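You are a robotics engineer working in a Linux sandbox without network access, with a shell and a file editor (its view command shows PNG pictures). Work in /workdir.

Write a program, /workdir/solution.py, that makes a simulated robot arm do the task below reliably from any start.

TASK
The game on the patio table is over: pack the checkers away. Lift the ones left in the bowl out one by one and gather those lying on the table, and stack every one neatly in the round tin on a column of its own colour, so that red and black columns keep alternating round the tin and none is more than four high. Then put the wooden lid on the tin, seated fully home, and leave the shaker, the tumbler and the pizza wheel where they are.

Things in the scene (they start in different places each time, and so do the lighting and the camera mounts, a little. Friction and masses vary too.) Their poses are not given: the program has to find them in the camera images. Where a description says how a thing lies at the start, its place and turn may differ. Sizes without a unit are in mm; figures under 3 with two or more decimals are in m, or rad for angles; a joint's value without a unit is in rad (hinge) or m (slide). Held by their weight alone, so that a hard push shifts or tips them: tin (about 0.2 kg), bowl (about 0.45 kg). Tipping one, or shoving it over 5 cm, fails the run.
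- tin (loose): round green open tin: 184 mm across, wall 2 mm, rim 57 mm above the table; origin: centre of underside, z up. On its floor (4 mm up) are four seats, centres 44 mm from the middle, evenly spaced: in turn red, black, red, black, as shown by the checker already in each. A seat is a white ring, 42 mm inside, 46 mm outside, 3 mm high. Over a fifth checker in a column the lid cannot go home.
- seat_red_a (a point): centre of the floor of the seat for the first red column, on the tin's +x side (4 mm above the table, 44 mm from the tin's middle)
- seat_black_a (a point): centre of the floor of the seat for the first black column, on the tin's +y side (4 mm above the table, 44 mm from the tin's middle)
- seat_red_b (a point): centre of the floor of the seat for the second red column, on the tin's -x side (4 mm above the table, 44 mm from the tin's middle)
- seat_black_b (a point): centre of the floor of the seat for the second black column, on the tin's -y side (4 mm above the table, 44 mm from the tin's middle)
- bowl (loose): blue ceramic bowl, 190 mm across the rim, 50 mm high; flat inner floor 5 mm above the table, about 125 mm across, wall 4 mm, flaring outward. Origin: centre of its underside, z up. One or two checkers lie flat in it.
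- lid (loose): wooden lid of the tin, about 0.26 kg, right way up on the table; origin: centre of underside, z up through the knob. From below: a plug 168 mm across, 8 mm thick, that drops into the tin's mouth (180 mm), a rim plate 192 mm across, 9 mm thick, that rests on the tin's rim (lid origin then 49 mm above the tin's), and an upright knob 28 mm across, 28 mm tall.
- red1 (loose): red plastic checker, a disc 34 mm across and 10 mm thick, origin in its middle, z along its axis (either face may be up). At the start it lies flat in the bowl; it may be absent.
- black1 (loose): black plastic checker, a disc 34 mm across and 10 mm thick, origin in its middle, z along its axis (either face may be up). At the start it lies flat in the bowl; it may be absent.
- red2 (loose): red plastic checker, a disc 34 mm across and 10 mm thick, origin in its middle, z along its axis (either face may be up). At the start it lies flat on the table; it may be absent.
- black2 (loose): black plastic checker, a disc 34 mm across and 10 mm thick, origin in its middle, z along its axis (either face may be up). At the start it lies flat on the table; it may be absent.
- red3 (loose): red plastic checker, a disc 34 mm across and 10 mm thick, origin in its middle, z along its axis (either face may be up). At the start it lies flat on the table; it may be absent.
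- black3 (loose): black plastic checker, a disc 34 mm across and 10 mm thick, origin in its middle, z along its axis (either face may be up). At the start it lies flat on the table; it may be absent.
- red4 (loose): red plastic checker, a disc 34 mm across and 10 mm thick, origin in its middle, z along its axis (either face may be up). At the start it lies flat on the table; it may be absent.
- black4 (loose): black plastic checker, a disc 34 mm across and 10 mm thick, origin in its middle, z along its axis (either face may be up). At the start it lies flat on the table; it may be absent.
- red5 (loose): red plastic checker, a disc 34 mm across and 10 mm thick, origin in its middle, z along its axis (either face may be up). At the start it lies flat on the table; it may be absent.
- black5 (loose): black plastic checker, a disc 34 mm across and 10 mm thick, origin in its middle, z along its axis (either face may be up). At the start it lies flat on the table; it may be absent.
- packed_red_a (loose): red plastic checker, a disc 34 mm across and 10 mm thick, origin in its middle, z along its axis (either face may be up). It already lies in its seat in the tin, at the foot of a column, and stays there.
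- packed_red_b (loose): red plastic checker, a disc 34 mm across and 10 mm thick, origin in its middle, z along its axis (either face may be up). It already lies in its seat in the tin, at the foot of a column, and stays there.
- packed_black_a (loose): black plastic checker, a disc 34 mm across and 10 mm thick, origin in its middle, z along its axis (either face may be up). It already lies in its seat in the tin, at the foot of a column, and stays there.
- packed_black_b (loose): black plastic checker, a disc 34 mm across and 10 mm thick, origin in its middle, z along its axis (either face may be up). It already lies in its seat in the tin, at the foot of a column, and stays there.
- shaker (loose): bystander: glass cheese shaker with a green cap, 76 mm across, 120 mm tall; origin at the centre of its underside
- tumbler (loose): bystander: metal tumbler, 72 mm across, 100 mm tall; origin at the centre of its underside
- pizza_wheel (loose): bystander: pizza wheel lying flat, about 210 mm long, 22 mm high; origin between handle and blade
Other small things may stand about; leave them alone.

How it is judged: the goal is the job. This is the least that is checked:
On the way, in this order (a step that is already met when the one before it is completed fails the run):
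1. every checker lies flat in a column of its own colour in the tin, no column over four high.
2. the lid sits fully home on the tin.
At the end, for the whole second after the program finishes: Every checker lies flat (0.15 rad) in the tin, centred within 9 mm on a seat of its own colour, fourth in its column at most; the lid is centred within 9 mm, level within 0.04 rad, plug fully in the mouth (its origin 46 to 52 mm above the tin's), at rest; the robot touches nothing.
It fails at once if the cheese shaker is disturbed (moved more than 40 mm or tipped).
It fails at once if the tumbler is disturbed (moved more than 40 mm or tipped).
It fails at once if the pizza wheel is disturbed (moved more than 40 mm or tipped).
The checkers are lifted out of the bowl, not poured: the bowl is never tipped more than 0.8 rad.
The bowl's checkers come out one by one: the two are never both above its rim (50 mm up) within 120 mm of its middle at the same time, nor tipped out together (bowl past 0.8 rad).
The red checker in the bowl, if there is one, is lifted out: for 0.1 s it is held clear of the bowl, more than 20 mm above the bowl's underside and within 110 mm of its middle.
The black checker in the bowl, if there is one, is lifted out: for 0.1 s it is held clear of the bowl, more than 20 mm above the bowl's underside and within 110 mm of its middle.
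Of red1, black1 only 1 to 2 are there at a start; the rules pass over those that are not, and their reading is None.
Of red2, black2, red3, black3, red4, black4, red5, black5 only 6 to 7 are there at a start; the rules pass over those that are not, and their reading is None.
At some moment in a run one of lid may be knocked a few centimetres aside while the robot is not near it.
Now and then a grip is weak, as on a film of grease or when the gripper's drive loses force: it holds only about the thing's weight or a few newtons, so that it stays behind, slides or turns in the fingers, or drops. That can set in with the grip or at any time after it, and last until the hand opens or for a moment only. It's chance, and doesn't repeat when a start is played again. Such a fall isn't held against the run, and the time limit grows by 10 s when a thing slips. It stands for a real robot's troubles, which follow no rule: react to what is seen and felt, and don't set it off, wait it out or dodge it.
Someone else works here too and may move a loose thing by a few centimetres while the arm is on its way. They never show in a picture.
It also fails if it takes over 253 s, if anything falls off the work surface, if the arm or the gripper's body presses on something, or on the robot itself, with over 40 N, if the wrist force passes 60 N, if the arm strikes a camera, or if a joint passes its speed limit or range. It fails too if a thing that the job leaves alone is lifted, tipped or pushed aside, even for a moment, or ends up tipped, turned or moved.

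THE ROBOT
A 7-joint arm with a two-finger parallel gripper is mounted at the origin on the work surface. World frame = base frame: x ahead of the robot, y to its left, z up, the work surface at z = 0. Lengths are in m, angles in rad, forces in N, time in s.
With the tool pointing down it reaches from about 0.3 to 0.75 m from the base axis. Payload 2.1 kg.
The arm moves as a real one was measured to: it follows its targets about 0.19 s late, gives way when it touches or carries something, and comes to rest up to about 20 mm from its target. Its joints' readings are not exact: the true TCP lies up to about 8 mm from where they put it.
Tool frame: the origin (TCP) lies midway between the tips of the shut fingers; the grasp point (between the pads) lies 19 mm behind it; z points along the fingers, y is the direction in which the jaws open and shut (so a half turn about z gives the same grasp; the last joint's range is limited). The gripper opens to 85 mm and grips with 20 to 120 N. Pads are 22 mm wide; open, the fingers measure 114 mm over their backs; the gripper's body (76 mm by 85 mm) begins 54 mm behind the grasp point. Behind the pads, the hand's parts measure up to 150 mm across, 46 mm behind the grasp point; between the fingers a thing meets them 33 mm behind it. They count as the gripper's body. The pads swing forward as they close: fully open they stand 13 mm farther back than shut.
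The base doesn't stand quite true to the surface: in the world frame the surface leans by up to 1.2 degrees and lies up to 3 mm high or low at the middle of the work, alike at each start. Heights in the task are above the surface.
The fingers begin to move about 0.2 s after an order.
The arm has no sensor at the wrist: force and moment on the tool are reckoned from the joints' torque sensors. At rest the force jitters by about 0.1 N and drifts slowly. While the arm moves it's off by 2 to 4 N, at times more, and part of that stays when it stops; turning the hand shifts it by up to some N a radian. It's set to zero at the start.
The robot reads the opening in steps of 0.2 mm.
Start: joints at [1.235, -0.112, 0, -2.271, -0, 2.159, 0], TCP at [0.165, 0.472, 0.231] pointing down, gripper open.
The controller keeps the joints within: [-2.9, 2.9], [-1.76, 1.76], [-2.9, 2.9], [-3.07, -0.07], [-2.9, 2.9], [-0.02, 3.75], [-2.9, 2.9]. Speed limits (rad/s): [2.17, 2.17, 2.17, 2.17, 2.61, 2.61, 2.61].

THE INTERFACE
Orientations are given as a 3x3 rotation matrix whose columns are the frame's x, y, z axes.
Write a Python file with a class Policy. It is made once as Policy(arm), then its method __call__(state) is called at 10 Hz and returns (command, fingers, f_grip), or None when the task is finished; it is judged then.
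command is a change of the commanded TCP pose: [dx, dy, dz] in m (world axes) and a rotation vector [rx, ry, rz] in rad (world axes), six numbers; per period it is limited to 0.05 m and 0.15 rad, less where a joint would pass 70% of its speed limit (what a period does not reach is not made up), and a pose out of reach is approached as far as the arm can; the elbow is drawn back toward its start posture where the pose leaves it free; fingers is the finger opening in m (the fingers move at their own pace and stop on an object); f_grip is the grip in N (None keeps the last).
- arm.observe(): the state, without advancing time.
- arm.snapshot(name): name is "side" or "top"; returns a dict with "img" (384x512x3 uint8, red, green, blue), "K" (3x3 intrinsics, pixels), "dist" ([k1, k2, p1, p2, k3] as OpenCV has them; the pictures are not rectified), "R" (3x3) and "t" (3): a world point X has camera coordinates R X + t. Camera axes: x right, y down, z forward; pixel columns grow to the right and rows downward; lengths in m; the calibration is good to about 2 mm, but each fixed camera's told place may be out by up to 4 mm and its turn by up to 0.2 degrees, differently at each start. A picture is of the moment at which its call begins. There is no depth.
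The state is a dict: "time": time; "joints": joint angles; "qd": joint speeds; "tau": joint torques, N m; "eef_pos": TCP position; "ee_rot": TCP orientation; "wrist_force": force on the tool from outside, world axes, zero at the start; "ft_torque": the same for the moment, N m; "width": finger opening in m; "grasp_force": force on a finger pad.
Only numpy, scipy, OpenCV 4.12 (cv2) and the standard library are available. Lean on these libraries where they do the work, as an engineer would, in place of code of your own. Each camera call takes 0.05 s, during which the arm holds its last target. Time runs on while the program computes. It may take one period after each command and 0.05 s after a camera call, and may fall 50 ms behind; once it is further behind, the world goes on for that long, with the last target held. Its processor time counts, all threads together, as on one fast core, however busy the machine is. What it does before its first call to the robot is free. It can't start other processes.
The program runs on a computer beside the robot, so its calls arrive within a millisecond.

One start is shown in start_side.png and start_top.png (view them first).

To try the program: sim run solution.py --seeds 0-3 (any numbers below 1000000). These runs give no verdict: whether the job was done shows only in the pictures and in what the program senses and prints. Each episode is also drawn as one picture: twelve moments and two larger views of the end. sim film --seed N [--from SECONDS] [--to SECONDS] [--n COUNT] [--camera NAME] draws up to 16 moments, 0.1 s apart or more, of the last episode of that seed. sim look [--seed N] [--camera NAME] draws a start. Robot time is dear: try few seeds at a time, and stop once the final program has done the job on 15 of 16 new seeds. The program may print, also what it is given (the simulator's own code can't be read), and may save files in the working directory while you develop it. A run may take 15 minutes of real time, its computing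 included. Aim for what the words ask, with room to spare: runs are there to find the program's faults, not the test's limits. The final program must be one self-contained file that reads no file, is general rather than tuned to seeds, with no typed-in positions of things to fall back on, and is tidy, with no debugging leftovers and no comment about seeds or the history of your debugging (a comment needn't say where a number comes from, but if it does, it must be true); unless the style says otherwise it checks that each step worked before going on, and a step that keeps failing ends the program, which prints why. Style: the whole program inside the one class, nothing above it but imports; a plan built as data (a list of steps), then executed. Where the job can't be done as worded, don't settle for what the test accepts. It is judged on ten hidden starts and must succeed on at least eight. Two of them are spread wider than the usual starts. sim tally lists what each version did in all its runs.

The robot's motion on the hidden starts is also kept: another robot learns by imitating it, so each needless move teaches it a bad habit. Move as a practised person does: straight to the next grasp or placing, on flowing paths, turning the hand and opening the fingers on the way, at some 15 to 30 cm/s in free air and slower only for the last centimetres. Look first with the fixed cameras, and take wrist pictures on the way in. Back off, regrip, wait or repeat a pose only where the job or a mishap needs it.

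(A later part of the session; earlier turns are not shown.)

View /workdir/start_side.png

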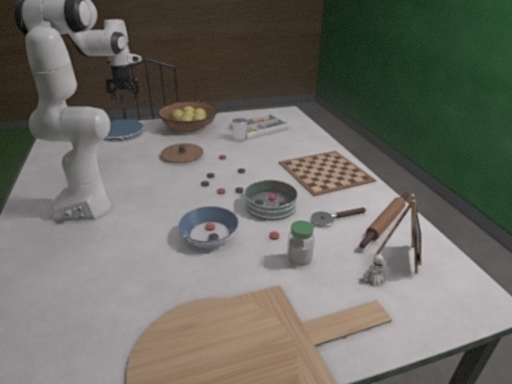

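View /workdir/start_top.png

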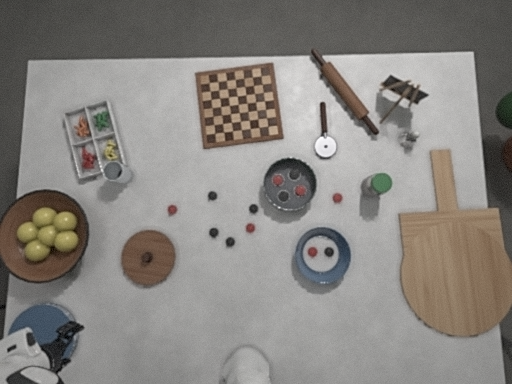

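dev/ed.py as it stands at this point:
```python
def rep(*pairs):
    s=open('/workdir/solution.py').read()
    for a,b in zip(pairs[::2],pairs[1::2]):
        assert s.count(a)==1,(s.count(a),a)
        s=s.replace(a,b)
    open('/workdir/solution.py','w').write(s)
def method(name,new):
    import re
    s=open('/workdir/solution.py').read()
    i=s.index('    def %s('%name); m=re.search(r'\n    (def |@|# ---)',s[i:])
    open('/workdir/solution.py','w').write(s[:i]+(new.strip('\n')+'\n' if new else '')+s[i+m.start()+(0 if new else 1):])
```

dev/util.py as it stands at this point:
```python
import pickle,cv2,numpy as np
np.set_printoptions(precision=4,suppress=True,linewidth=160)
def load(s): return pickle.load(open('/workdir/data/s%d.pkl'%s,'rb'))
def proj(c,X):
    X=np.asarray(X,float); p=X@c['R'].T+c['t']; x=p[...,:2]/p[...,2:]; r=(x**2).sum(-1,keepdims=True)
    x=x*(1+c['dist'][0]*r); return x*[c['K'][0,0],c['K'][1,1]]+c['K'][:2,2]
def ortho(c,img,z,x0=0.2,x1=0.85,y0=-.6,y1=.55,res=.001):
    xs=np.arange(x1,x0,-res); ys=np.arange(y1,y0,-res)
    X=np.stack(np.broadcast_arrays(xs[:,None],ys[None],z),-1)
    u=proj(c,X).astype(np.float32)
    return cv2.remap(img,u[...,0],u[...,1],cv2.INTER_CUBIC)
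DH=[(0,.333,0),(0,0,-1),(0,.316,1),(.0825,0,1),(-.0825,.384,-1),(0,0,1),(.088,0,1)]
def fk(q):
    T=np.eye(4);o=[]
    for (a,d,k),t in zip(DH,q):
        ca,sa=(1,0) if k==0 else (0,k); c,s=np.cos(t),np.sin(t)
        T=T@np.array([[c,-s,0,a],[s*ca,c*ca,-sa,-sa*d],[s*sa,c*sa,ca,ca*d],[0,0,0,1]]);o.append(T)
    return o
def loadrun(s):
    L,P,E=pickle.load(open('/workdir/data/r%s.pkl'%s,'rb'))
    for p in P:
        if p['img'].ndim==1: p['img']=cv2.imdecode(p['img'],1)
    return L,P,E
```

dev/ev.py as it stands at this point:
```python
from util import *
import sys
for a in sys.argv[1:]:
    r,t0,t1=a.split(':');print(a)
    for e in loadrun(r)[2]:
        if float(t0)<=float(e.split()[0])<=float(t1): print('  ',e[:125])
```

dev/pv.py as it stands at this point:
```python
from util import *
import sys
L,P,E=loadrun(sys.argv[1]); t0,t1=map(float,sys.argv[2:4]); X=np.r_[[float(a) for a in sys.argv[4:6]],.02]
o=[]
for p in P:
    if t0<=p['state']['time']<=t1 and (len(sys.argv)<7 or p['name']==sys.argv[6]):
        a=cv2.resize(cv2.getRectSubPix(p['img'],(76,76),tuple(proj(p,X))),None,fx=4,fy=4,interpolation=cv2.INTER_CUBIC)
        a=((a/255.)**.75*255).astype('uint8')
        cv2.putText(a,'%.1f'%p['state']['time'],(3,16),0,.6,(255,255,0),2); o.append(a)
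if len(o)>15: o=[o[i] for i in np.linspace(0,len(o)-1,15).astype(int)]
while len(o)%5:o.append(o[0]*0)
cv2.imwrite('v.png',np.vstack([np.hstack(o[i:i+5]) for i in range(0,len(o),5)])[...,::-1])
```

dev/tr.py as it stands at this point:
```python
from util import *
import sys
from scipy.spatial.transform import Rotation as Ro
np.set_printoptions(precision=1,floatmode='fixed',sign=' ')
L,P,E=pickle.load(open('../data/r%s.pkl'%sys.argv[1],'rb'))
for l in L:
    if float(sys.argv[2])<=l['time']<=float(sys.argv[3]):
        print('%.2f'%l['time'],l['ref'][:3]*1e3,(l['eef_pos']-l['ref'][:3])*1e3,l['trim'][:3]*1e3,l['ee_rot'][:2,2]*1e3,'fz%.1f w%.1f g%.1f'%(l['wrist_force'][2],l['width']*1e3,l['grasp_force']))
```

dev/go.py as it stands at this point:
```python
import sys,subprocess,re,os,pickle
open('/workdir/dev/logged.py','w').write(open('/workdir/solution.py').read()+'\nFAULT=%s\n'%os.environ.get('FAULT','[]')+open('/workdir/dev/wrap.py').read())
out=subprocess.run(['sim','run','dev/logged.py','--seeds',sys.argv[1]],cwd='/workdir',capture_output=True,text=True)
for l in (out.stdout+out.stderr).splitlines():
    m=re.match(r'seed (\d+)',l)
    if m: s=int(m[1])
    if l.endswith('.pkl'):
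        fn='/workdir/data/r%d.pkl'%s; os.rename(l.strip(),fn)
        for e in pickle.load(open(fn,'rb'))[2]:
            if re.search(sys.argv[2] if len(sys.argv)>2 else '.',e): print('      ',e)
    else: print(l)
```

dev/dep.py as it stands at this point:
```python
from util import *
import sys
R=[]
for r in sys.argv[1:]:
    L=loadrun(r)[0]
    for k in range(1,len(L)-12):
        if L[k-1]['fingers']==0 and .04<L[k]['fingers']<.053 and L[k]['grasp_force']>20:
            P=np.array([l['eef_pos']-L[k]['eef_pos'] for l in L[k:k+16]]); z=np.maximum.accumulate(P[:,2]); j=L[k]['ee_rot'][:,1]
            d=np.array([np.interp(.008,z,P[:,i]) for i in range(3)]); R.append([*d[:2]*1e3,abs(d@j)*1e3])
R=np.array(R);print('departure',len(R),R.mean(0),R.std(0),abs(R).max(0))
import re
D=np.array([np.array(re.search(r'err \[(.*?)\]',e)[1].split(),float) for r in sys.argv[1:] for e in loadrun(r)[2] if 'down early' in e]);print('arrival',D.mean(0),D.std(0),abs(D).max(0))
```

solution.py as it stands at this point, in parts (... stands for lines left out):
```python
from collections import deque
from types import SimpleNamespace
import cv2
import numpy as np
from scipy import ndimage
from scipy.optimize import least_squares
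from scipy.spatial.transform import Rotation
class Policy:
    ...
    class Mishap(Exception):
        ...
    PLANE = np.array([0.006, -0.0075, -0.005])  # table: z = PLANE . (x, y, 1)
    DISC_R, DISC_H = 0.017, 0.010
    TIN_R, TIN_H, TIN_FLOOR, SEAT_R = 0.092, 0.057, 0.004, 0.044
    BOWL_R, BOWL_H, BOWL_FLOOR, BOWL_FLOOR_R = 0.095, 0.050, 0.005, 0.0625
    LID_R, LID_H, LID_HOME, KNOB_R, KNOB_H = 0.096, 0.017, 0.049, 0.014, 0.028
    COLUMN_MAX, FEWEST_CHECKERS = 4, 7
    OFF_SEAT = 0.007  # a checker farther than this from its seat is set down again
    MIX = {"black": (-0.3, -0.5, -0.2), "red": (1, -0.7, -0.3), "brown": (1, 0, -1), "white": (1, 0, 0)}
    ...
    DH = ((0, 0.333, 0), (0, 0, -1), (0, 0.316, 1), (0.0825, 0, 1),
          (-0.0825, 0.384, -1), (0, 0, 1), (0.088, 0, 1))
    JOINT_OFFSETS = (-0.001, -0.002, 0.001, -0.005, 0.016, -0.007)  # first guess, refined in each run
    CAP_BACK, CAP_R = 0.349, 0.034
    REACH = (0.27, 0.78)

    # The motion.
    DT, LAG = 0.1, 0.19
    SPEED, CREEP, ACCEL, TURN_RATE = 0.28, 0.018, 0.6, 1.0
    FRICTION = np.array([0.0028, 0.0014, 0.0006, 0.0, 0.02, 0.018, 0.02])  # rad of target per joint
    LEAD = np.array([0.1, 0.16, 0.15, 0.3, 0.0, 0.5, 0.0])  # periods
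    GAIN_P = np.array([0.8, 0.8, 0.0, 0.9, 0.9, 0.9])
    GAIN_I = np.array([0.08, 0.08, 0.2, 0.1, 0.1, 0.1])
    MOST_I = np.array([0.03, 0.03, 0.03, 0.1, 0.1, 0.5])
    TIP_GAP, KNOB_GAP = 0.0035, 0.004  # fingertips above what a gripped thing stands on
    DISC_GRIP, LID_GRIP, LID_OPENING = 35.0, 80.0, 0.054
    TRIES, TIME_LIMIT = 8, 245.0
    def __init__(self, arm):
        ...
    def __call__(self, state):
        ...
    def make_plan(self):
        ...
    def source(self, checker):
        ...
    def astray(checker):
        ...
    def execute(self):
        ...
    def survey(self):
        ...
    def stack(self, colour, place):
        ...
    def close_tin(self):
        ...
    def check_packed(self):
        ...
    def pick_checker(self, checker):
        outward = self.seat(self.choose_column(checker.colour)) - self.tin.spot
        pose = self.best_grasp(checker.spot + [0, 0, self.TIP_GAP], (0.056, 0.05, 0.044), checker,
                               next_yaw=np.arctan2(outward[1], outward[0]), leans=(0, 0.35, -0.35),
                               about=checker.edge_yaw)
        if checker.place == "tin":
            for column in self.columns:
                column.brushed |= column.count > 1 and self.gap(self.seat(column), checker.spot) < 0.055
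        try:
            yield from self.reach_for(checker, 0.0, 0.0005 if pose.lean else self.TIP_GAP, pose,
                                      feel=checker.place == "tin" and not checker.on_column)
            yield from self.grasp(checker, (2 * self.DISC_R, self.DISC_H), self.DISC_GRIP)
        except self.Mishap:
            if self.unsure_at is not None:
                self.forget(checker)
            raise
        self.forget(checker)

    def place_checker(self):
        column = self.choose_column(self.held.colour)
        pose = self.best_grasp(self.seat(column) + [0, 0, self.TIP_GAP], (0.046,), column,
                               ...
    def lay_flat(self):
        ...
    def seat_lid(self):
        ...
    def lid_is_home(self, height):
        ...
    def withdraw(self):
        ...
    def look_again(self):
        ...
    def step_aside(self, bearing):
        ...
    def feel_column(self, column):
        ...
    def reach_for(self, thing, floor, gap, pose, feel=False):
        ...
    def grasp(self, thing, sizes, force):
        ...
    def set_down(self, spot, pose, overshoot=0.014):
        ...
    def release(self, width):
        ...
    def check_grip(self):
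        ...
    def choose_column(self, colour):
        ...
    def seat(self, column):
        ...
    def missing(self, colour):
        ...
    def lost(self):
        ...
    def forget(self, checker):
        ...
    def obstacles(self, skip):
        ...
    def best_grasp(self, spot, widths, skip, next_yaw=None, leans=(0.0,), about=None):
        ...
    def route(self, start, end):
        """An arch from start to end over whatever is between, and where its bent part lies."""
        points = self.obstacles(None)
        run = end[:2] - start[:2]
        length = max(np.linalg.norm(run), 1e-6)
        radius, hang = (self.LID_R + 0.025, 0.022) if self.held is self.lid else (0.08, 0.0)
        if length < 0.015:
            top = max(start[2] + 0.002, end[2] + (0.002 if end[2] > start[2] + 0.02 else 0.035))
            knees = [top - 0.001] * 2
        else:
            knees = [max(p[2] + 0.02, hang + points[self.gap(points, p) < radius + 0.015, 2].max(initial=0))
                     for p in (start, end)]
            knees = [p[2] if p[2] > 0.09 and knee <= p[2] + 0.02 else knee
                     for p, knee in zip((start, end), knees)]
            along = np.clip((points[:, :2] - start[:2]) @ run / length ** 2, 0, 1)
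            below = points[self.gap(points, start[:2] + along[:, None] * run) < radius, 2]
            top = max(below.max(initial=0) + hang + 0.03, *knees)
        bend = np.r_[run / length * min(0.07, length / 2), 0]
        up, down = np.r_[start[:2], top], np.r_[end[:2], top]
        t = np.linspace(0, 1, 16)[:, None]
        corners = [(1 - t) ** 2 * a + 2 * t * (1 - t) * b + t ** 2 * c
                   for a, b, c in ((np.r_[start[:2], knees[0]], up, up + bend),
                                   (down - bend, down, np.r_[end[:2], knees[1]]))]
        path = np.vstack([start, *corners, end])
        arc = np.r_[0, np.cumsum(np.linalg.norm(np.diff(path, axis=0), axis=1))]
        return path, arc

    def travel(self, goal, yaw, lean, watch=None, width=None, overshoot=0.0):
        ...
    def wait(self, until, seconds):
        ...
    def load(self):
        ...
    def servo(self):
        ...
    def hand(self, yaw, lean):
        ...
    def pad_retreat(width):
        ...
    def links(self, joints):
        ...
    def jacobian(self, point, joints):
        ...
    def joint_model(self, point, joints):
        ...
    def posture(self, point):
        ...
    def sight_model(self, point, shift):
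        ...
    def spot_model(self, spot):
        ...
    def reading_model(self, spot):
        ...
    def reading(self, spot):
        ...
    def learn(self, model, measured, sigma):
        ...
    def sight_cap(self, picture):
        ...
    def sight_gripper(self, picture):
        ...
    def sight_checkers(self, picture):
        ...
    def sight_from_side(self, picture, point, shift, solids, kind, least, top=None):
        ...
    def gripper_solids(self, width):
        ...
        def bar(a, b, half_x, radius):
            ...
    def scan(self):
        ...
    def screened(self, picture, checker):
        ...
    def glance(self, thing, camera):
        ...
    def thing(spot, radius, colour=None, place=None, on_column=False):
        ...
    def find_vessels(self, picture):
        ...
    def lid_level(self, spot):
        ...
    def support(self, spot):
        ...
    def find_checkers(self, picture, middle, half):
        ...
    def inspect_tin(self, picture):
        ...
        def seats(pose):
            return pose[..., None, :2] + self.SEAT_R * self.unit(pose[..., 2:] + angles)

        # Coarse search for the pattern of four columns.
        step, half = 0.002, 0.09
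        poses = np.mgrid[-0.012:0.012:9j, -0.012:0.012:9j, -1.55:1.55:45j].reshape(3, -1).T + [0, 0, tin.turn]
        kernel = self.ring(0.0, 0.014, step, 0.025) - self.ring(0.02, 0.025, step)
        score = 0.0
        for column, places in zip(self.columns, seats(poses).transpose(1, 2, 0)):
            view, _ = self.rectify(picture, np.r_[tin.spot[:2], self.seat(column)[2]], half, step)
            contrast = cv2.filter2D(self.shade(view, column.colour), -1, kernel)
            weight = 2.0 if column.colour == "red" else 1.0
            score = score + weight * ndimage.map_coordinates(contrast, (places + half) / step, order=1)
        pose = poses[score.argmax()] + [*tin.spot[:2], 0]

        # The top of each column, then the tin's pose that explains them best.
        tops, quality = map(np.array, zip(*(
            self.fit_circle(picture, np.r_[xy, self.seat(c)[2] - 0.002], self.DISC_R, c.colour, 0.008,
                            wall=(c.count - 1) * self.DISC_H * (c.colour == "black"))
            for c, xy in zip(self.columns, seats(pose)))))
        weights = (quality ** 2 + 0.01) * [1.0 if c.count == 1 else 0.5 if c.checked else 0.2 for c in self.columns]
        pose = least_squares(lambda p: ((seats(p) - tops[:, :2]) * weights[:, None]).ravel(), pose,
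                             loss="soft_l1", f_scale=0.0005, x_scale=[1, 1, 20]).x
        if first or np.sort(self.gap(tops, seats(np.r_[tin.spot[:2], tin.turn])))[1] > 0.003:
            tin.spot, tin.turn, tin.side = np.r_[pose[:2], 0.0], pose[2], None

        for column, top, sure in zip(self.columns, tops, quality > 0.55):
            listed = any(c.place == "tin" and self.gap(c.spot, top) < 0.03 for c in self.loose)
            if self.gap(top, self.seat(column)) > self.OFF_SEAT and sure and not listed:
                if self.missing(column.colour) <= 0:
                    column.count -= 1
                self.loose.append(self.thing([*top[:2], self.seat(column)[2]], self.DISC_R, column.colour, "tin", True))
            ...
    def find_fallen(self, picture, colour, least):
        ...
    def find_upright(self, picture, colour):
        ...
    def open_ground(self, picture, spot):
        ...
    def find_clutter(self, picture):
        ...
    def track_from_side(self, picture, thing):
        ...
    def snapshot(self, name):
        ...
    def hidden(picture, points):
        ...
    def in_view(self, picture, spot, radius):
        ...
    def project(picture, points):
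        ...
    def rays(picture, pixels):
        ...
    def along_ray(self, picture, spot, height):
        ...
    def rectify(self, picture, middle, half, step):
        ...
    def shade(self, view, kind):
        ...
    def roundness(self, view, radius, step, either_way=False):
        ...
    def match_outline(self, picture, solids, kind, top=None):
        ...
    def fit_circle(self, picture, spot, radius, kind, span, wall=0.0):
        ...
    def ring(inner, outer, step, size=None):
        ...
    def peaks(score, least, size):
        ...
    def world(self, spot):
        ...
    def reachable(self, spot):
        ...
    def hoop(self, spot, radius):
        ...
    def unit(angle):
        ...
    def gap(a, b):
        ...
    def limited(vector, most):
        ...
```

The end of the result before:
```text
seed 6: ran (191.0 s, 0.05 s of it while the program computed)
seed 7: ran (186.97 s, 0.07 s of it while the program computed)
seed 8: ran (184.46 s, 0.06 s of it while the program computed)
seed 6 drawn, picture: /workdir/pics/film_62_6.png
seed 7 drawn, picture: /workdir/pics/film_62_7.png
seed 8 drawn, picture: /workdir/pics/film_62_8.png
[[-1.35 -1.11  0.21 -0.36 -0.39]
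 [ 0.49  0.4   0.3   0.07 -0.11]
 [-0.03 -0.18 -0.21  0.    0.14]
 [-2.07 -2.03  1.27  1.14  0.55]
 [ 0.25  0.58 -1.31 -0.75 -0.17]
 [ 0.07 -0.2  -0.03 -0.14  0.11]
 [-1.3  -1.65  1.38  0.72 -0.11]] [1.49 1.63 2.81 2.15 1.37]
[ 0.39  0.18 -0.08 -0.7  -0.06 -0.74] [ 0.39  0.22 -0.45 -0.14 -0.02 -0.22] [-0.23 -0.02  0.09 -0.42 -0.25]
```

```bash
cd /workdir/dev; python3 - <<'E'
from ed import *
rep('[0.0028, 0.0014, 0.0006, 0.0, 0.02, 0.018, 0.02]','[0.0028, 0.0018, 0.0006, 0.0, 0.02, 0.017, 0.02]','[0.1, 0.16, 0.15, 0.3, 0.0, 0.5, 0.0]','[0.1, 0.03, 0.15, 0.28, 0.0, 0.28, 0.0]')
E
cat > clr.py <<'E'
import sys; sys.path.insert(0,'/workdir')
from util import *
from solution import Policy
p=Policy(None)
for r in sys.argv[1:]:
    L,P,E=loadrun(r);P=P[2:];T=[d['state']['time'] for d in P];o=[]
    for a,b in zip(L,L[1:]):
        d=P[max(0,np.searchsorted(T,a['time'])-1)];H=p.hoop(np.r_[d['tin'][:2],.057],.091);H=H+p.reading(H.mean(0))-H.mean(0);m=1
        for f in(0,.33,.66):
            x,y,z=((H-a['eef_pos']*(1-f)-b['eef_pos']*f)@a['ee_rot']).T;w=a['width']
            for k,(hx,hy,bk) in enumerate(((.011,w/2+.01,0),(.014,w/2+.03,.044))):
                c=np.linalg.norm(np.clip([abs(x)-hx,abs(y)-hy,z+bk],0,1),axis=0).min()
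                if c<m:m,kk=c,k
        if m<.009:o.append('%.1f:%d/%.0f'%(a['time'],kk,m*1e3))
    print(r,*o[:30])
E
python3 clr.py 4 5 9 10 12 6 7 8; python3 ev.py 8:14:26 6:16:26; python3 pv.py 8 17 25.2 .6 -.03
```

View /workdir/dev/v.png

```text
8:14:26
   14.7 close red bowl [-1.4  0.5  4.8]
   14.8 COLS r1[0.2 1.3] b1[-1.2 -1.2] r1[ 1.1 -0.1] b2*[ 0.4 -1.2]
   14.8 scan rbo rta rta rta rta bta bta bta
   15.2 held [-0.5  0.   4.6] 31.5 34.6
   15.2 pose [657.6  52.1  17.5] yaw -1.28 lean 0.0 w 46 room 8.7
   18.9 down early -0.2 err [-0.6 -0.3] corr [ 6.7 -0.4  2. ] load [-3.5  0.9  8.3  0.1  0.6  0.1]
   19.0 scan rta bta rta rta rta bta bta
   19.2 pose [546.4 -22.7   3.5] yaw -1.64 lean 0.0 w 56 room 11.0
   21.6 close red table [ 1.1 -0.8  4.8]
   21.7 scan rta bta rta rta rta bta bta
   22.3 scan rta bta rta rta rta bta bta
   22.7 MISSING 1 0 bta rta rta rta bta bta
   25.1 COLS r2*[ 3.9 -4.1] b1[-1.3 -6.1] r1[0.  0.4] b1[ 2.7 -3.1]
   25.1 TIN shift [ 0.1 11.4  0. ]
   25.1 scan rta rta rta rta bta bta bta bti
   25.4 pose [599.4   3.3  17.5] yaw -0.87 lean 0.0 w 56 room -0.6
6:16:26
   16.1 close red bowl [-0.1  1.6  3.7]
   16.2 COLS r1[-0.2 -0.3] b1[-1.1  0.5] r1[0.1 0.8] b2*[ 2.  -0.7]
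   16.2 scan rbo bta rta rta rta rta bta bta
   16.5 held [0.7 0.  2.6] 31.8 34.7
   16.5 pose [658.8  42.3  17.5] yaw -0.74 lean 0.0 w 46 room 7.7
   21.1 down early -0.3 err [ 0.5 -1.2] corr [ 5.8 -1.9  1.8] load [-0.9 -0.8  3.2 -0.1  0.   0.1]
   21.2 scan rta rta bta rta rta bta bta
   21.4 pose [461.7  83.1   3.5] yaw -0.78 lean 0.0 w 56 room 11.0
   23.3 MISSING 1 0 rta rta rta bta bta bta
   25.3 COLS r2*[ 6.  -0.9] b1[-1.7  0.1] r1[ 0.2 -0.1] b2[-0.8 -2.4]
   25.3 TIN shift [1.1 0.7 0. ]
   25.3 scan rta rta rta rta bta bta bta
   25.3 pose [ 432.8 -152.9    3.5] yaw -0.82 lean 0.0 w 56 room 11.0
Traceback (most recent call last):
  File "/workdir/dev/clr.py", line 8, in <module>
    d=P[max(0,np.searchsorted(T,a['time'])-1)];H=p.hoop(np.r_[d['tin'][:2],.057],.091);H=H+p.reading(H.mean(0))-H.mean(0);m=1
                                                                                           ~~~~~~~~~^^^^^^^^^^^
  File "/workdir/solution.py", line 646, in reading
    return self.world(spot) + self.reading_model(spot) @ self.errors
                              ~~~~~~~~~~~~~~~~~~^^^^^^
  File "/workdir/solution.py", line 641, in reading_model
    point, model = self.world(spot), self.spot_model(spot)
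                                     ~~~~~~~~~~~~~~~^^^^^^
  File "/workdir/solution.py", line 636, in spot_model
    model[:2] = -self.sight_model(self.world(spot), model)
                 ~~~~~~~~~~~~~~~~^^^^^^^^^^^^^^^^^^^^^^^^^
  File "/workdir/solution.py", line 627, in sight_model
    ray = point - self.top_eye
          ~~~~~~^~~~~~~~~~~~~~
TypeError: unsupported operand type(s) for -: 'float' and 'NoneType'
Traceback (most recent call last):
  File "/workdir/dev/pv.py", line 12, in <module>
    cv2.imwrite('v.png',np.vstack([np.hstack(o[i:i+5]) for i in range(0,len(o),5)])[...,::-1])
                        ~~~~~~~~~^^^^^^^^^^^^^^^^^^^^^^^^^^^^^^^^^^^^^^^^^^^^^^^^^^
ValueError: need at least one array to concatenate
```

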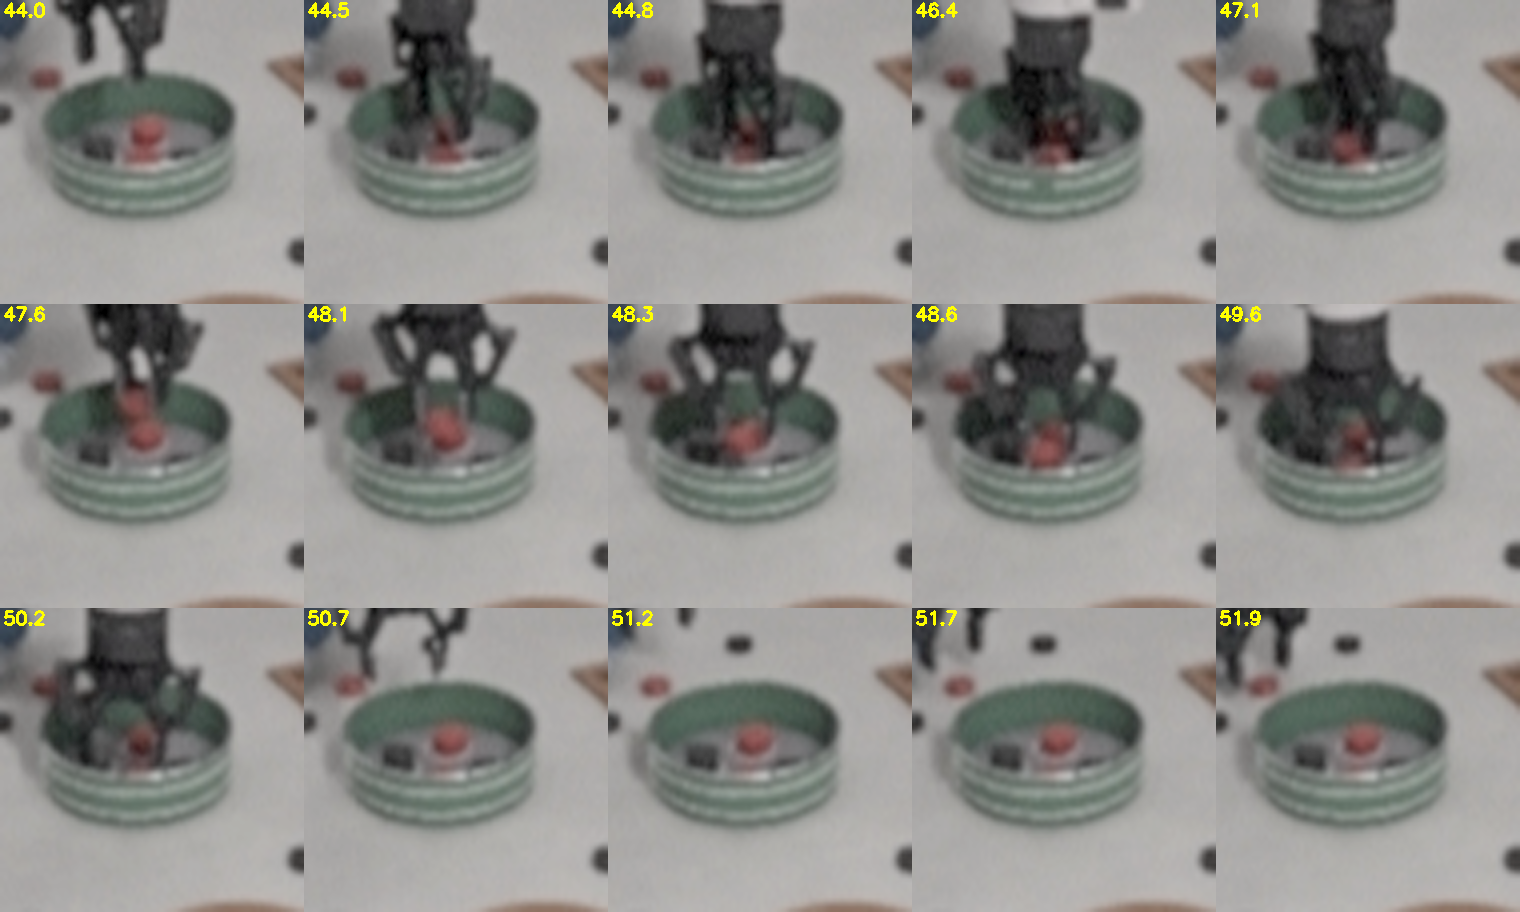

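```bash
cd /workdir/dev; sed -i 's/^p=Policy(None)/p=Policy(None);p.top_eye=np.array([.43,0,1.17])/' clr.py; python3 clr.py 4 5 9 10 12 6 7 8; python3 tr.py 8 19 21; python3 tr.py 6 22.3 23.4;  python3 tr.py 12 37.4 40.8 | awk 'NR%2'
```

```text
4 42.3:1/9 42.4:1/8 42.5:1/9
5
9 15.4:0/9
10 28.8:0/5 28.9:0/3
12 21.5:0/7 22.0:1/9 22.1:1/8 22.2:1/7 22.3:1/7 22.4:1/8 22.5:1/8 22.6:1/9 22.7:1/8 22.8:1/8 22.9:1/8 23.5:1/9 23.8:0/7 65.4:0/8 66.0:1/9 66.1:1/8 66.2:1/8 66.3:1/8 66.4:1/9 66.8:1/9 80.5:1/8 80.6:1/7 80.7:1/7 80.8:1/9
6 22.5:0/5 22.6:0/0 22.8:0/0 22.9:0/0 33.1:0/7 33.2:0/1 33.3:0/5 33.4:0/5 33.6:0/4 33.7:0/4 33.8:0/7 33.9:1/5 34.1:1/5 34.2:1/4 34.3:1/4 34.4:1/4 34.5:1/4 34.6:1/4 34.8:1/3 34.9:1/3 35.0:1/3 35.1:1/4 35.2:1/6 35.3:1/7 35.5:1/8 35.7:0/8 35.8:0/4 39.6:0/9 48.7:0/0 48.8:0/0
7 10.4:1/9 10.5:1/9 19.2:0/0 19.3:0/0 19.4:0/0 25.2:0/7 25.3:0/7 31.0:0/8 31.1:0/6 31.2:0/6 64.0:0/0 64.2:0/0 64.3:0/0
8 9.7:0/9 9.8:0/7 9.9:0/5 10.0:0/4 10.2:0/3 10.3:0/3 10.4:0/4 10.5:0/4 10.6:0/4 10.7:1/3 10.8:1/1 10.9:1/0 11.0:1/0 11.2:0/0 11.3:0/0 11.4:0/0 11.6:0/0 11.7:0/0 11.8:0/0 11.9:0/0 12.1:0/0 12.2:0/4 17.8:0/9 17.9:0/0 18.0:0/0 18.1:0/0 18.3:0/0 18.4:0/0 18.5:0/0 18.6:0/0
19.19 [ 664.4   51.2   24.9] [ 1.0 -0.2 -5.1] [ 0.7 -2.2 -1.8] [  8.7 -12.5] fz-0.1 w44.6 g0.0
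19.29 [ 664.4   51.2   30.3] [  1.3  -0.1 -10.2] [-4.1 -2.6 -3.0] [  9.4 -12.4] fz-0.2 w46.0 g0.0
19.39 [ 664.4   51.2   37.6] [  0.5  -0.2 -17.8] [-4.3 -2.7 -2.8] [  6.3 -12.7] fz0.4 w46.0 g0.0
19.54 [ 664.4   51.2   47.5] [ -3.8  -0.6 -28.4] [-4.5 -2.8 -2.2] [-10.9 -14.1] fz-0.3 w46.0 g0.0
19.64 [ 664.2   51.1   60.7] [ -4.4  -0.5 -40.0] [-6.1 -2.1 -1.9] [-15.9 -14.5] fz-1.5 w46.0 g0.0
19.79 [ 656.3   45.9   75.4] [  4.1   4.8 -45.3] [-19.8  -1.7 -10.9] [-17.1 -14.4] fz-1.5 w46.0 g0.0
19.89 [ 637.9   33.6   84.1] [ 22.3  17.1 -44.9] [-25.6  -4.3 -22.1] [-19.0 -14.4] fz-0.6 w46.0 g0.0
20.04 [ 614.8   18.2   86.9] [ 38.3  29.8 -33.9] [-32.5  -6.2 -29.0] [-32.3 -14.2] fz-0.4 w46.0 g0.0
20.14 [ 591.5    2.7   86.1] [ 50.0  39.1 -29.5] [-31.8  -5.9 -28.7] [-40.8 -12.9] fz0.1 w46.0 g0.0
20.29 [568.8 -12.4  80.2] [ 41.0  33.3 -27.9] [-28.7  -5.1 -25.7] [-60.6 -14.6] fz0.1 w51.8 g0.0
20.39 [554.1 -22.2  62.8] [ 36.5  29.6 -13.1] [-14.0  -3.5 -18.4] [-64.0 -13.0] fz-0.2 w55.9 g0.4
20.54 [553.4 -22.6  44.3] [  9.0  10.2   3.2] [ 8.8 -2.0 -4.3] [-60.7 -12.5] fz-0.3 w55.9 g0.2
20.64 [553.4 -22.6  31.0] [-2.0  1.5 14.7] [ 9.6 -2.1 -2.2] [-45.9 -10.1] fz0.2 w55.9 g0.2
20.79 [553.4 -22.6  21.4] [-0.2 -3.0 20.0] [ 9.2 -2.3 -0.8] [-10.4  -9.4] fz0.5 w55.9 g0.0
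20.89 [553.4 -22.6  14.4] [ 2.8 -3.3 23.9] [ 8.8 -2.2 -0.2] [  1.8 -10.3] fz1.6 w55.9 g0.0
22.38 [ 580.4   59.1   87.0] [ 59.9 -17.6 -32.2] [-36.4  -0.1 -31.3] [-39.1 -11.0] fz0.7 w46.0 g0.0
22.53 [ 553.0   65.1   87.0] [ 49.6 -15.7 -37.7] [-34.9  -1.0 -27.4] [-62.4 -11.7] fz0.9 w51.8 g0.0
22.63 [ 525.7   71.1   86.8] [ 53.4 -15.7 -40.7] [-34.0  -1.7 -25.3] [-67.9 -13.3] fz-0.6 w55.9 g0.5
22.78 [ 498.5   77.0   83.6] [ 46.7 -13.8 -36.1] [-32.2  -2.6 -23.2] [-67.2 -15.7] fz0.9 w55.9 g0.2
22.88 [ 474.1   82.4   71.9] [ 49.9 -15.5 -21.6] [-26.7  -2.8 -21.7] [-65.9 -17.2] fz0.7 w55.9 g0.0
23.03 [ 468.2   83.6   51.5] [ 21.4 -11.1   0.8] [ 1.5 -1.6 -8.5] [-63.7 -18.7] fz0.4 w55.9 g0.0
23.13 [ 468.2   83.6   35.7] [ 5.6 -7.3 16.5] [ 9.8 -1.9 -2.8] [-48.0 -16.9] fz3.0 w56.1 g1.8
23.28 [ 468.2   83.6   56.8] [ 1.5 -2.5 -6.0] [-6.3 -3.4  2.3] [-5.2 -9.0] fz9.7 w56.1 g4.3
37.42 [566.2 -20.0  27.8] [-0.9  3.2  4.4] [ 8.6 -3.1 -1.6] [ 6.9 -6.5] fz1.1 w39.0 g0.0
37.62 [566.2 -20.0  45.8] [ -0.9   1.9 -16.6] [-3.7 -1.4 -2.2] [ 6.3 -7.2] fz1.0 w10.8 g0.0
37.87 [566.2 -20.1  64.8] [ -4.3   1.7 -33.9] [-1.4 -1.1 -2.5] [-12.5  -7.2] fz-1.5 w0.0 g0.0
38.12 [566.2 -20.1  49.7] [-0.2  1.3  2.7] [ 9.4 -2.0  1.2] [-6.0 -8.2] fz0.2 w0.0 g0.0
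38.37 [566.2 -20.1  41.9] [  6.1   1.2  13.5] [ 6.4 -2.0  1.4] [17.5 -8.6] fz1.0 w0.0 g0.0
38.62 [566.2 -20.1  37.7] [ 3.0  1.4  9.1] [ 6.0 -2.6  0.3] [ 7.2 -8.1] fz0.1 w0.0 g0.0
38.82 [566.2 -20.1  34.1] [ 2.3  1.3  7.4] [ 5.8 -2.9 -0.8] [ 5.7 -7.9] fz1.3 w0.0 g0.0
39.02 [566.2 -20.1  30.5] [ 2.4  0.8  6.4] [ 5.5 -2.7 -1.6] [ 7.9 -8.1] fz2.3 w0.0 g0.0
39.22 [566.2 -20.1  26.9] [ 1.8  0.6  5.5] [ 5.6 -2.7 -2.0] [ 6.7 -8.1] fz1.7 w0.0 g0.0
39.42 [566.2 -20.1  23.3] [ 1.6  0.7  5.0] [ 5.5 -2.8 -2.3] [ 6.8 -7.9] fz1.8 w0.0 g0.0
39.62 [566.2 -20.1  19.7] [ 1.5  0.6  4.6] [ 5.4 -2.9 -2.4] [ 6.9 -7.9] fz1.2 w0.0 g0.0
39.92 [566.2 -20.1  43.9] [  1.9   0.5 -20.0] [-6.2 -2.2 -3.3] [ 8.7 -7.9] fz3.9 w-0.0 g1.6
40.12 [562.7 -23.3  85.4] [  0.6   3.7 -59.6] [-9.2 -3.4 -2.4] [-9.3 -7.8] fz-0.9 w0.0 g0.0
40.32 [531.5 -52.0 117.9] [ 28.6  31.6 -68.4] [-5.2 -4.2 -3.8] [-24.2  -8.5] fz-2.4 w0.0 g0.0
40.52 [490.3 -89.7 120.0] [ 63.1  50.9 -25.7] [ 0.3 -4.3 -3.8] [ -8.9 -10.2] fz1.1 w0.0 g0.0
40.72 [ 449.1 -127.6  120.0] [70.3 46.5 -6.1] [ 0.3 -4.5 -3.4] [ 1.4 -7.6] fz0.7 w0.0 g0.0
```

```bash
cd /workdir/dev; python3 - <<'E'
from ed import *
rep('(self.LID_R + 0.025, 0.022) if self.held is self.lid else (0.08, 0.0)','(self.LID_R + 0.025, 0.03) if self.held is self.lid else (0.08, 0.014)','+ hang + 0.03, *knees','+ hang + 0.025, *knees',
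'''            if self.gap(top, self.seat(column)) > self.OFF_SEAT and sure and not listed:
                if self.missing(column.colour) <= 0:
                    column.count -= 1
''','''            extra = self.missing(column.colour) > 0  # then it is a dropped one, not yet counted
            if self.gap(top, self.seat(column)) > self.OFF_SEAT and sure and not listed and (extra or column.count > 1):
                column.count -= not extra
''','''            raise
        self.forget(checker)
''','''            raise
        self.forget(checker)
        if checker.place == "tin" and pose.room < 0.004:  # so tight that the tin may have shifted
            self.unsure_at = self.tin.spot
            yield from self.look_again()
''','knees = [p[2] if p[2] > 0.09 and','knees = [p[2] if p[2] > 0.09 and')
E
cat > fin.py <<'E'
import sys; sys.path.insert(0,'/workdir')
from util import *
from solution import Policy
from types import SimpleNamespace as N
p=Policy(None);o=[]
for r in sys.argv[1:]:
    L,P,E=loadrun(r);t=min([float(e.split()[0]) for e in E if 'close None' in e]+[999])
    d=[d for d in P[2:] if d['name']=='top' and d['state']['time']<t+1 and p.in_view(N(**d),np.r_[d['tin'][:2],0],.087)][-1];c=np.r_[d['tin'][:2],.034]
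    v=p.rectify(N(**d),c,.1,.0008)[0];v=(np.clip(v/170,0,1)**.8*255).astype('uint8')[::-1,::-1].copy()
    for k in range(4):
        s=p.along_ray(N(**d),np.r_[c[:2]+.044*p.unit(d['tin'][2]+k*np.pi/2),.004+.01*d['counts'][k]],.034);cv2.circle(v,tuple((125-(s-c)[1::-1]/.0008).round().astype(int)),2,(255,255,0),-1)
    cv2.putText(v,r,(3,14),0,.5,(0,0,255),2)
    pic=N(**P[-1]);u=p.project(pic,p.world(c+[0,0,.012]))[0];w=cv2.resize(cv2.getRectSubPix(pic.img,(63,63),tuple(u)),(251,251),interpolation=cv2.INTER_CUBIC);o.append(np.hstack([v,w]))
while len(o)%4:o.append(o[0]*0)
cv2.imwrite('v.png',np.vstack([np.hstack(o[i:i+4]) for i in range(0,len(o),4)])[...,::-1])
E
F='INJ|early (None|-?[3-9])|[1-9].. TIN|MISS|room (-|[0-3]\.)|lean -?0.3|ti$'; python3 go.py 100-111 "$F" | grep -v -e drawn -e printed | sed 's/peaks (.*limit)://; s/ load .*//'; python3 dep.py $(seq 100 111); python3 clr.py $(seq 100 111); python3 fin.py $(seq 100 111)
```

View /workdir/dev/v.png

```text
seed 100: ran (85.82 s, 0.62 s of it while the program computed)
   {'wrist_N': 7.19, 'joint_speed': 0.55}; upsets: ['lid knocked at 17.4 s']
    Done: columns of [3, 3, 3, 4], lid home.
       19.9 down early -5.4 err [-0.5 -0.1] corr [6.2 1.7 2.4]
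       80.6 down early -3.1 err [0.8 1.6] corr [6.2 1.5 2.7]
       82.8 down early -8.1 err [0.7 1.5] corr [6.2 1.4 2.7]
seed 101: ran (79.5 s, 0.85 s of it while the program computed)
   {'wrist_N': 7.14, 'joint_speed': 0.47}; upsets: ['lid knocked at 29.1 s']
    Done: columns of [3, 3, 4, 3], lid home.
       76.5 down early -7.9 err [ 1.9 -1.6] corr [ 4.3 -3.8  2.6]
seed 102: ran (73.82 s, 0.47 s of it while the program computed)
   {'wrist_N': 8.04, 'joint_speed': 0.43}; upsets: ['black2 was moved 26 mm at 6.7 s', 'lid knocked at 49.7 s']
    Done: columns of [3, 3, 3, 3], lid home.
       9.1 MISSING 0 1 rta bta rbo rta rta bta
       70.9 down early -8.6 err [ 0.5 -1.5] corr [ 1.1 -5.   2.2]
seed 103: ran (81.12 s, 0.62 s of it while the program computed)
   {'wrist_N': 8.12, 'joint_speed': 0.61}; upsets: ['red2 was moved 18 mm at 21.5 s', 'lid knocked at 31.7 s']
    Done: columns of [3, 3, 3, 3], lid home.
       72.3 TIN shift [-1.7  2.9  0. ]
       78.1 down early -7.3 err [2.3 0.7] corr [ 3.5 -6.3  2.5]
seed 104: ran (190.28 s, 0.93 s of it while the program computed)
   {'wrist_N': 6.18, 'joint_speed': 0.53}; upsets: ['lid knocked at 26.8 s']
    78.6 s, close_tin: the lid was not felt to go fully home
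    94.7 s, close_tin: the lid was not felt to go fully home
    110.0 s, close_tin: the lid was not felt to go fully home
    125.4 s, close_tin: the lid was not felt to go fully home
    140.4 s, close_tin: the lid was not felt to go fully home
    155.8 s, close_tin: the lid was not felt to go fully home
    171.2 s, close_tin: the lid was not felt to go fully home
    Done: columns of [3, 3, 3, 3], lid home.
       76.2 down early -3.0 err [ 0.8 -1.1] corr [ 9.  -4.9  2.5]
       88.4 down early -3.5 err [ 1.1 -0.7] corr [ 9.1 -4.8  2.5]
       90.4 down early -3.1 err [0.3 0.1] corr [ 9.1 -4.9  2.5]
       104.2 down early 4.5 err [ 1.5 -1.9] corr [ 9.1 -4.8  2.5]
       119.3 down early 5.9 err [ 1.3 -1.5] corr [ 9.1 -4.8  2.5]
       134.6 down early 5.0 err [ 1.8 -1.5] corr [ 9.1 -4.8  2.5]
       149.9 down early 4.5 err [ 2.1 -1.1] corr [ 9.1 -4.8  2.4]
       187.0 down early -8.0 err [ 1.8 -0.1] corr [ 9.1 -4.7  2.4]
seed 105: ran (74.59 s, 0.64 s of it while the program computed)
   {'wrist_N': 8.54, 'joint_speed': 0.43}; upsets: ['red2 was moved 29 mm at 19.0 s', 'lid knocked at 42.6 s']
    Done: columns of [3, 3, 3, 3], lid home.
       16.9 down early -4.6 err [-0.1  1.7] corr [ 1.3 -7.   2. ]
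       45.7 down early None err [0.1 1. ] corr [ 1.1 -7.6  2.2]
       71.6 down early -8.5 err [ 1.9 -0.7] corr [ 1.  -8.   2.5]
seed 106: ran (66.28 s, 0.53 s of it while the program computed)
   {'wrist_N': 6.79, 'joint_speed': 0.47}; upsets: ['lid knocked at 47.2 s']
    41.5 s, stack black table: it stayed behind
    Done: columns of [3, 2, 4, 2], lid home.
       11.2 down early -3.0 err [ 0.1 -0.7] corr [ 6.3 -2.   1.8]
       63.4 down early -7.7 err [-0.9  1.7] corr [ 6.6 -1.1  2.3]
seed 107: ran (70.93 s, 0.53 s of it while the program computed)
   {'wrist_N': 7.11, 'joint_speed': 0.46}; upsets: ['lid knocked at 17.0 s']
    Done: columns of [3, 4, 2, 3], lid home.
       9.5 down early 5.9 err [-0.4  2.6] corr [7.  0.6 2.9]
       58.5 down early -4.4 err [ 0.  -0.2] corr [ 6.6 -0.8  2.8]
       68.0 down early -8.9 err [-0.3 -1.9] corr [ 6.1 -1.1  2.7]
seed 108: ran (177.47 s, 0.92 s of it while the program computed)
   {'wrist_N': 6.24, 'joint_speed': 0.52}; upsets: ['red2 was moved 27 mm at 8.0 s', 'lid knocked at 31.9 s']
    32.3 s, stack red table: something beside the target was moved
    55.5 s, stack black table: it stayed behind
    78.3 s, close_tin: the lid was not felt to go fully home
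    92.6 s, close_tin: the lid was not felt to go fully home
    107.6 s, close_tin: the lid was not felt to go fully home
    122.9 s, close_tin: the lid was not felt to go fully home
    138.1 s, close_tin: the lid was not felt to go fully home
    153.3 s, close_tin: the lid was not felt to go fully home
    168.2 s, close_tin: the lid was not felt to go fully home
    175.5 s, close_tin: the fingers closed to 21 mm
    Stopping: this step failed 8 times.
       107.2 down early 3.2 err [0. 1.] corr [ 6.2 -1.6  2.3]
seed 109: ran (72.28 s, 0.53 s of it while the program computed)
   {'wrist_N': 7.33, 'joint_speed': 0.51}
    Done: columns of [4, 3, 3, 2], lid home.
       69.3 down early -7.2 err [-0.5  2.4] corr [4.4 2.4 2.6]
seed 110: ran (74.43 s, 0.62 s of it while the program computed)
   {'wrist_N': 8.87, 'joint_speed': 0.47}; upsets: ['lid knocked at 36.8 s']
    Done: columns of [3, 2, 4, 3], lid home.
       11.8 down early 3.5 err [-0.2 -1.4] corr [11.4 -1.6  2.6]
       40.1 down early 4.5 err [2.5 0.6] corr [10.8 -1.4  2.3]
       71.5 down early -8.3 err [-0.7  0.5] corr [11.  -2.   2.4]
seed 111: ran (78.45 s, 0.55 s of it while the program computed)
   {'wrist_N': 7.61, 'joint_speed': 0.41}; upsets: ['lid knocked at 22.0 s']
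    31.0 s, stack black table: it stayed behind
    Done: columns of [2, 4, 3, 3], lid home.
       75.5 down early -7.2 err [-0.8  1.8] corr [ 5.  -1.7  2.5]
12 run
departure 93 [-1.1999 -0.1428  0.9805] [1.2694 0.8161 0.9277] [5.0825 1.8978 4.4016]
arrival [0.3731 0.0175] [1.0519 1.0496] [2.6 3.3]
100
101
102 9.5:1/9 9.6:1/9
103
104 49.2:1/9 49.3:1/9
105 9.5:1/8 9.6:1/8 9.7:1/7 9.9:1/7 10.0:1/8
106
107
108
109 11.6:1/9 11.7:1/9
110 18.8:1/8 18.9:1/8 19.0:1/8 47.4:1/8 47.5:1/8 47.6:1/8
111
```

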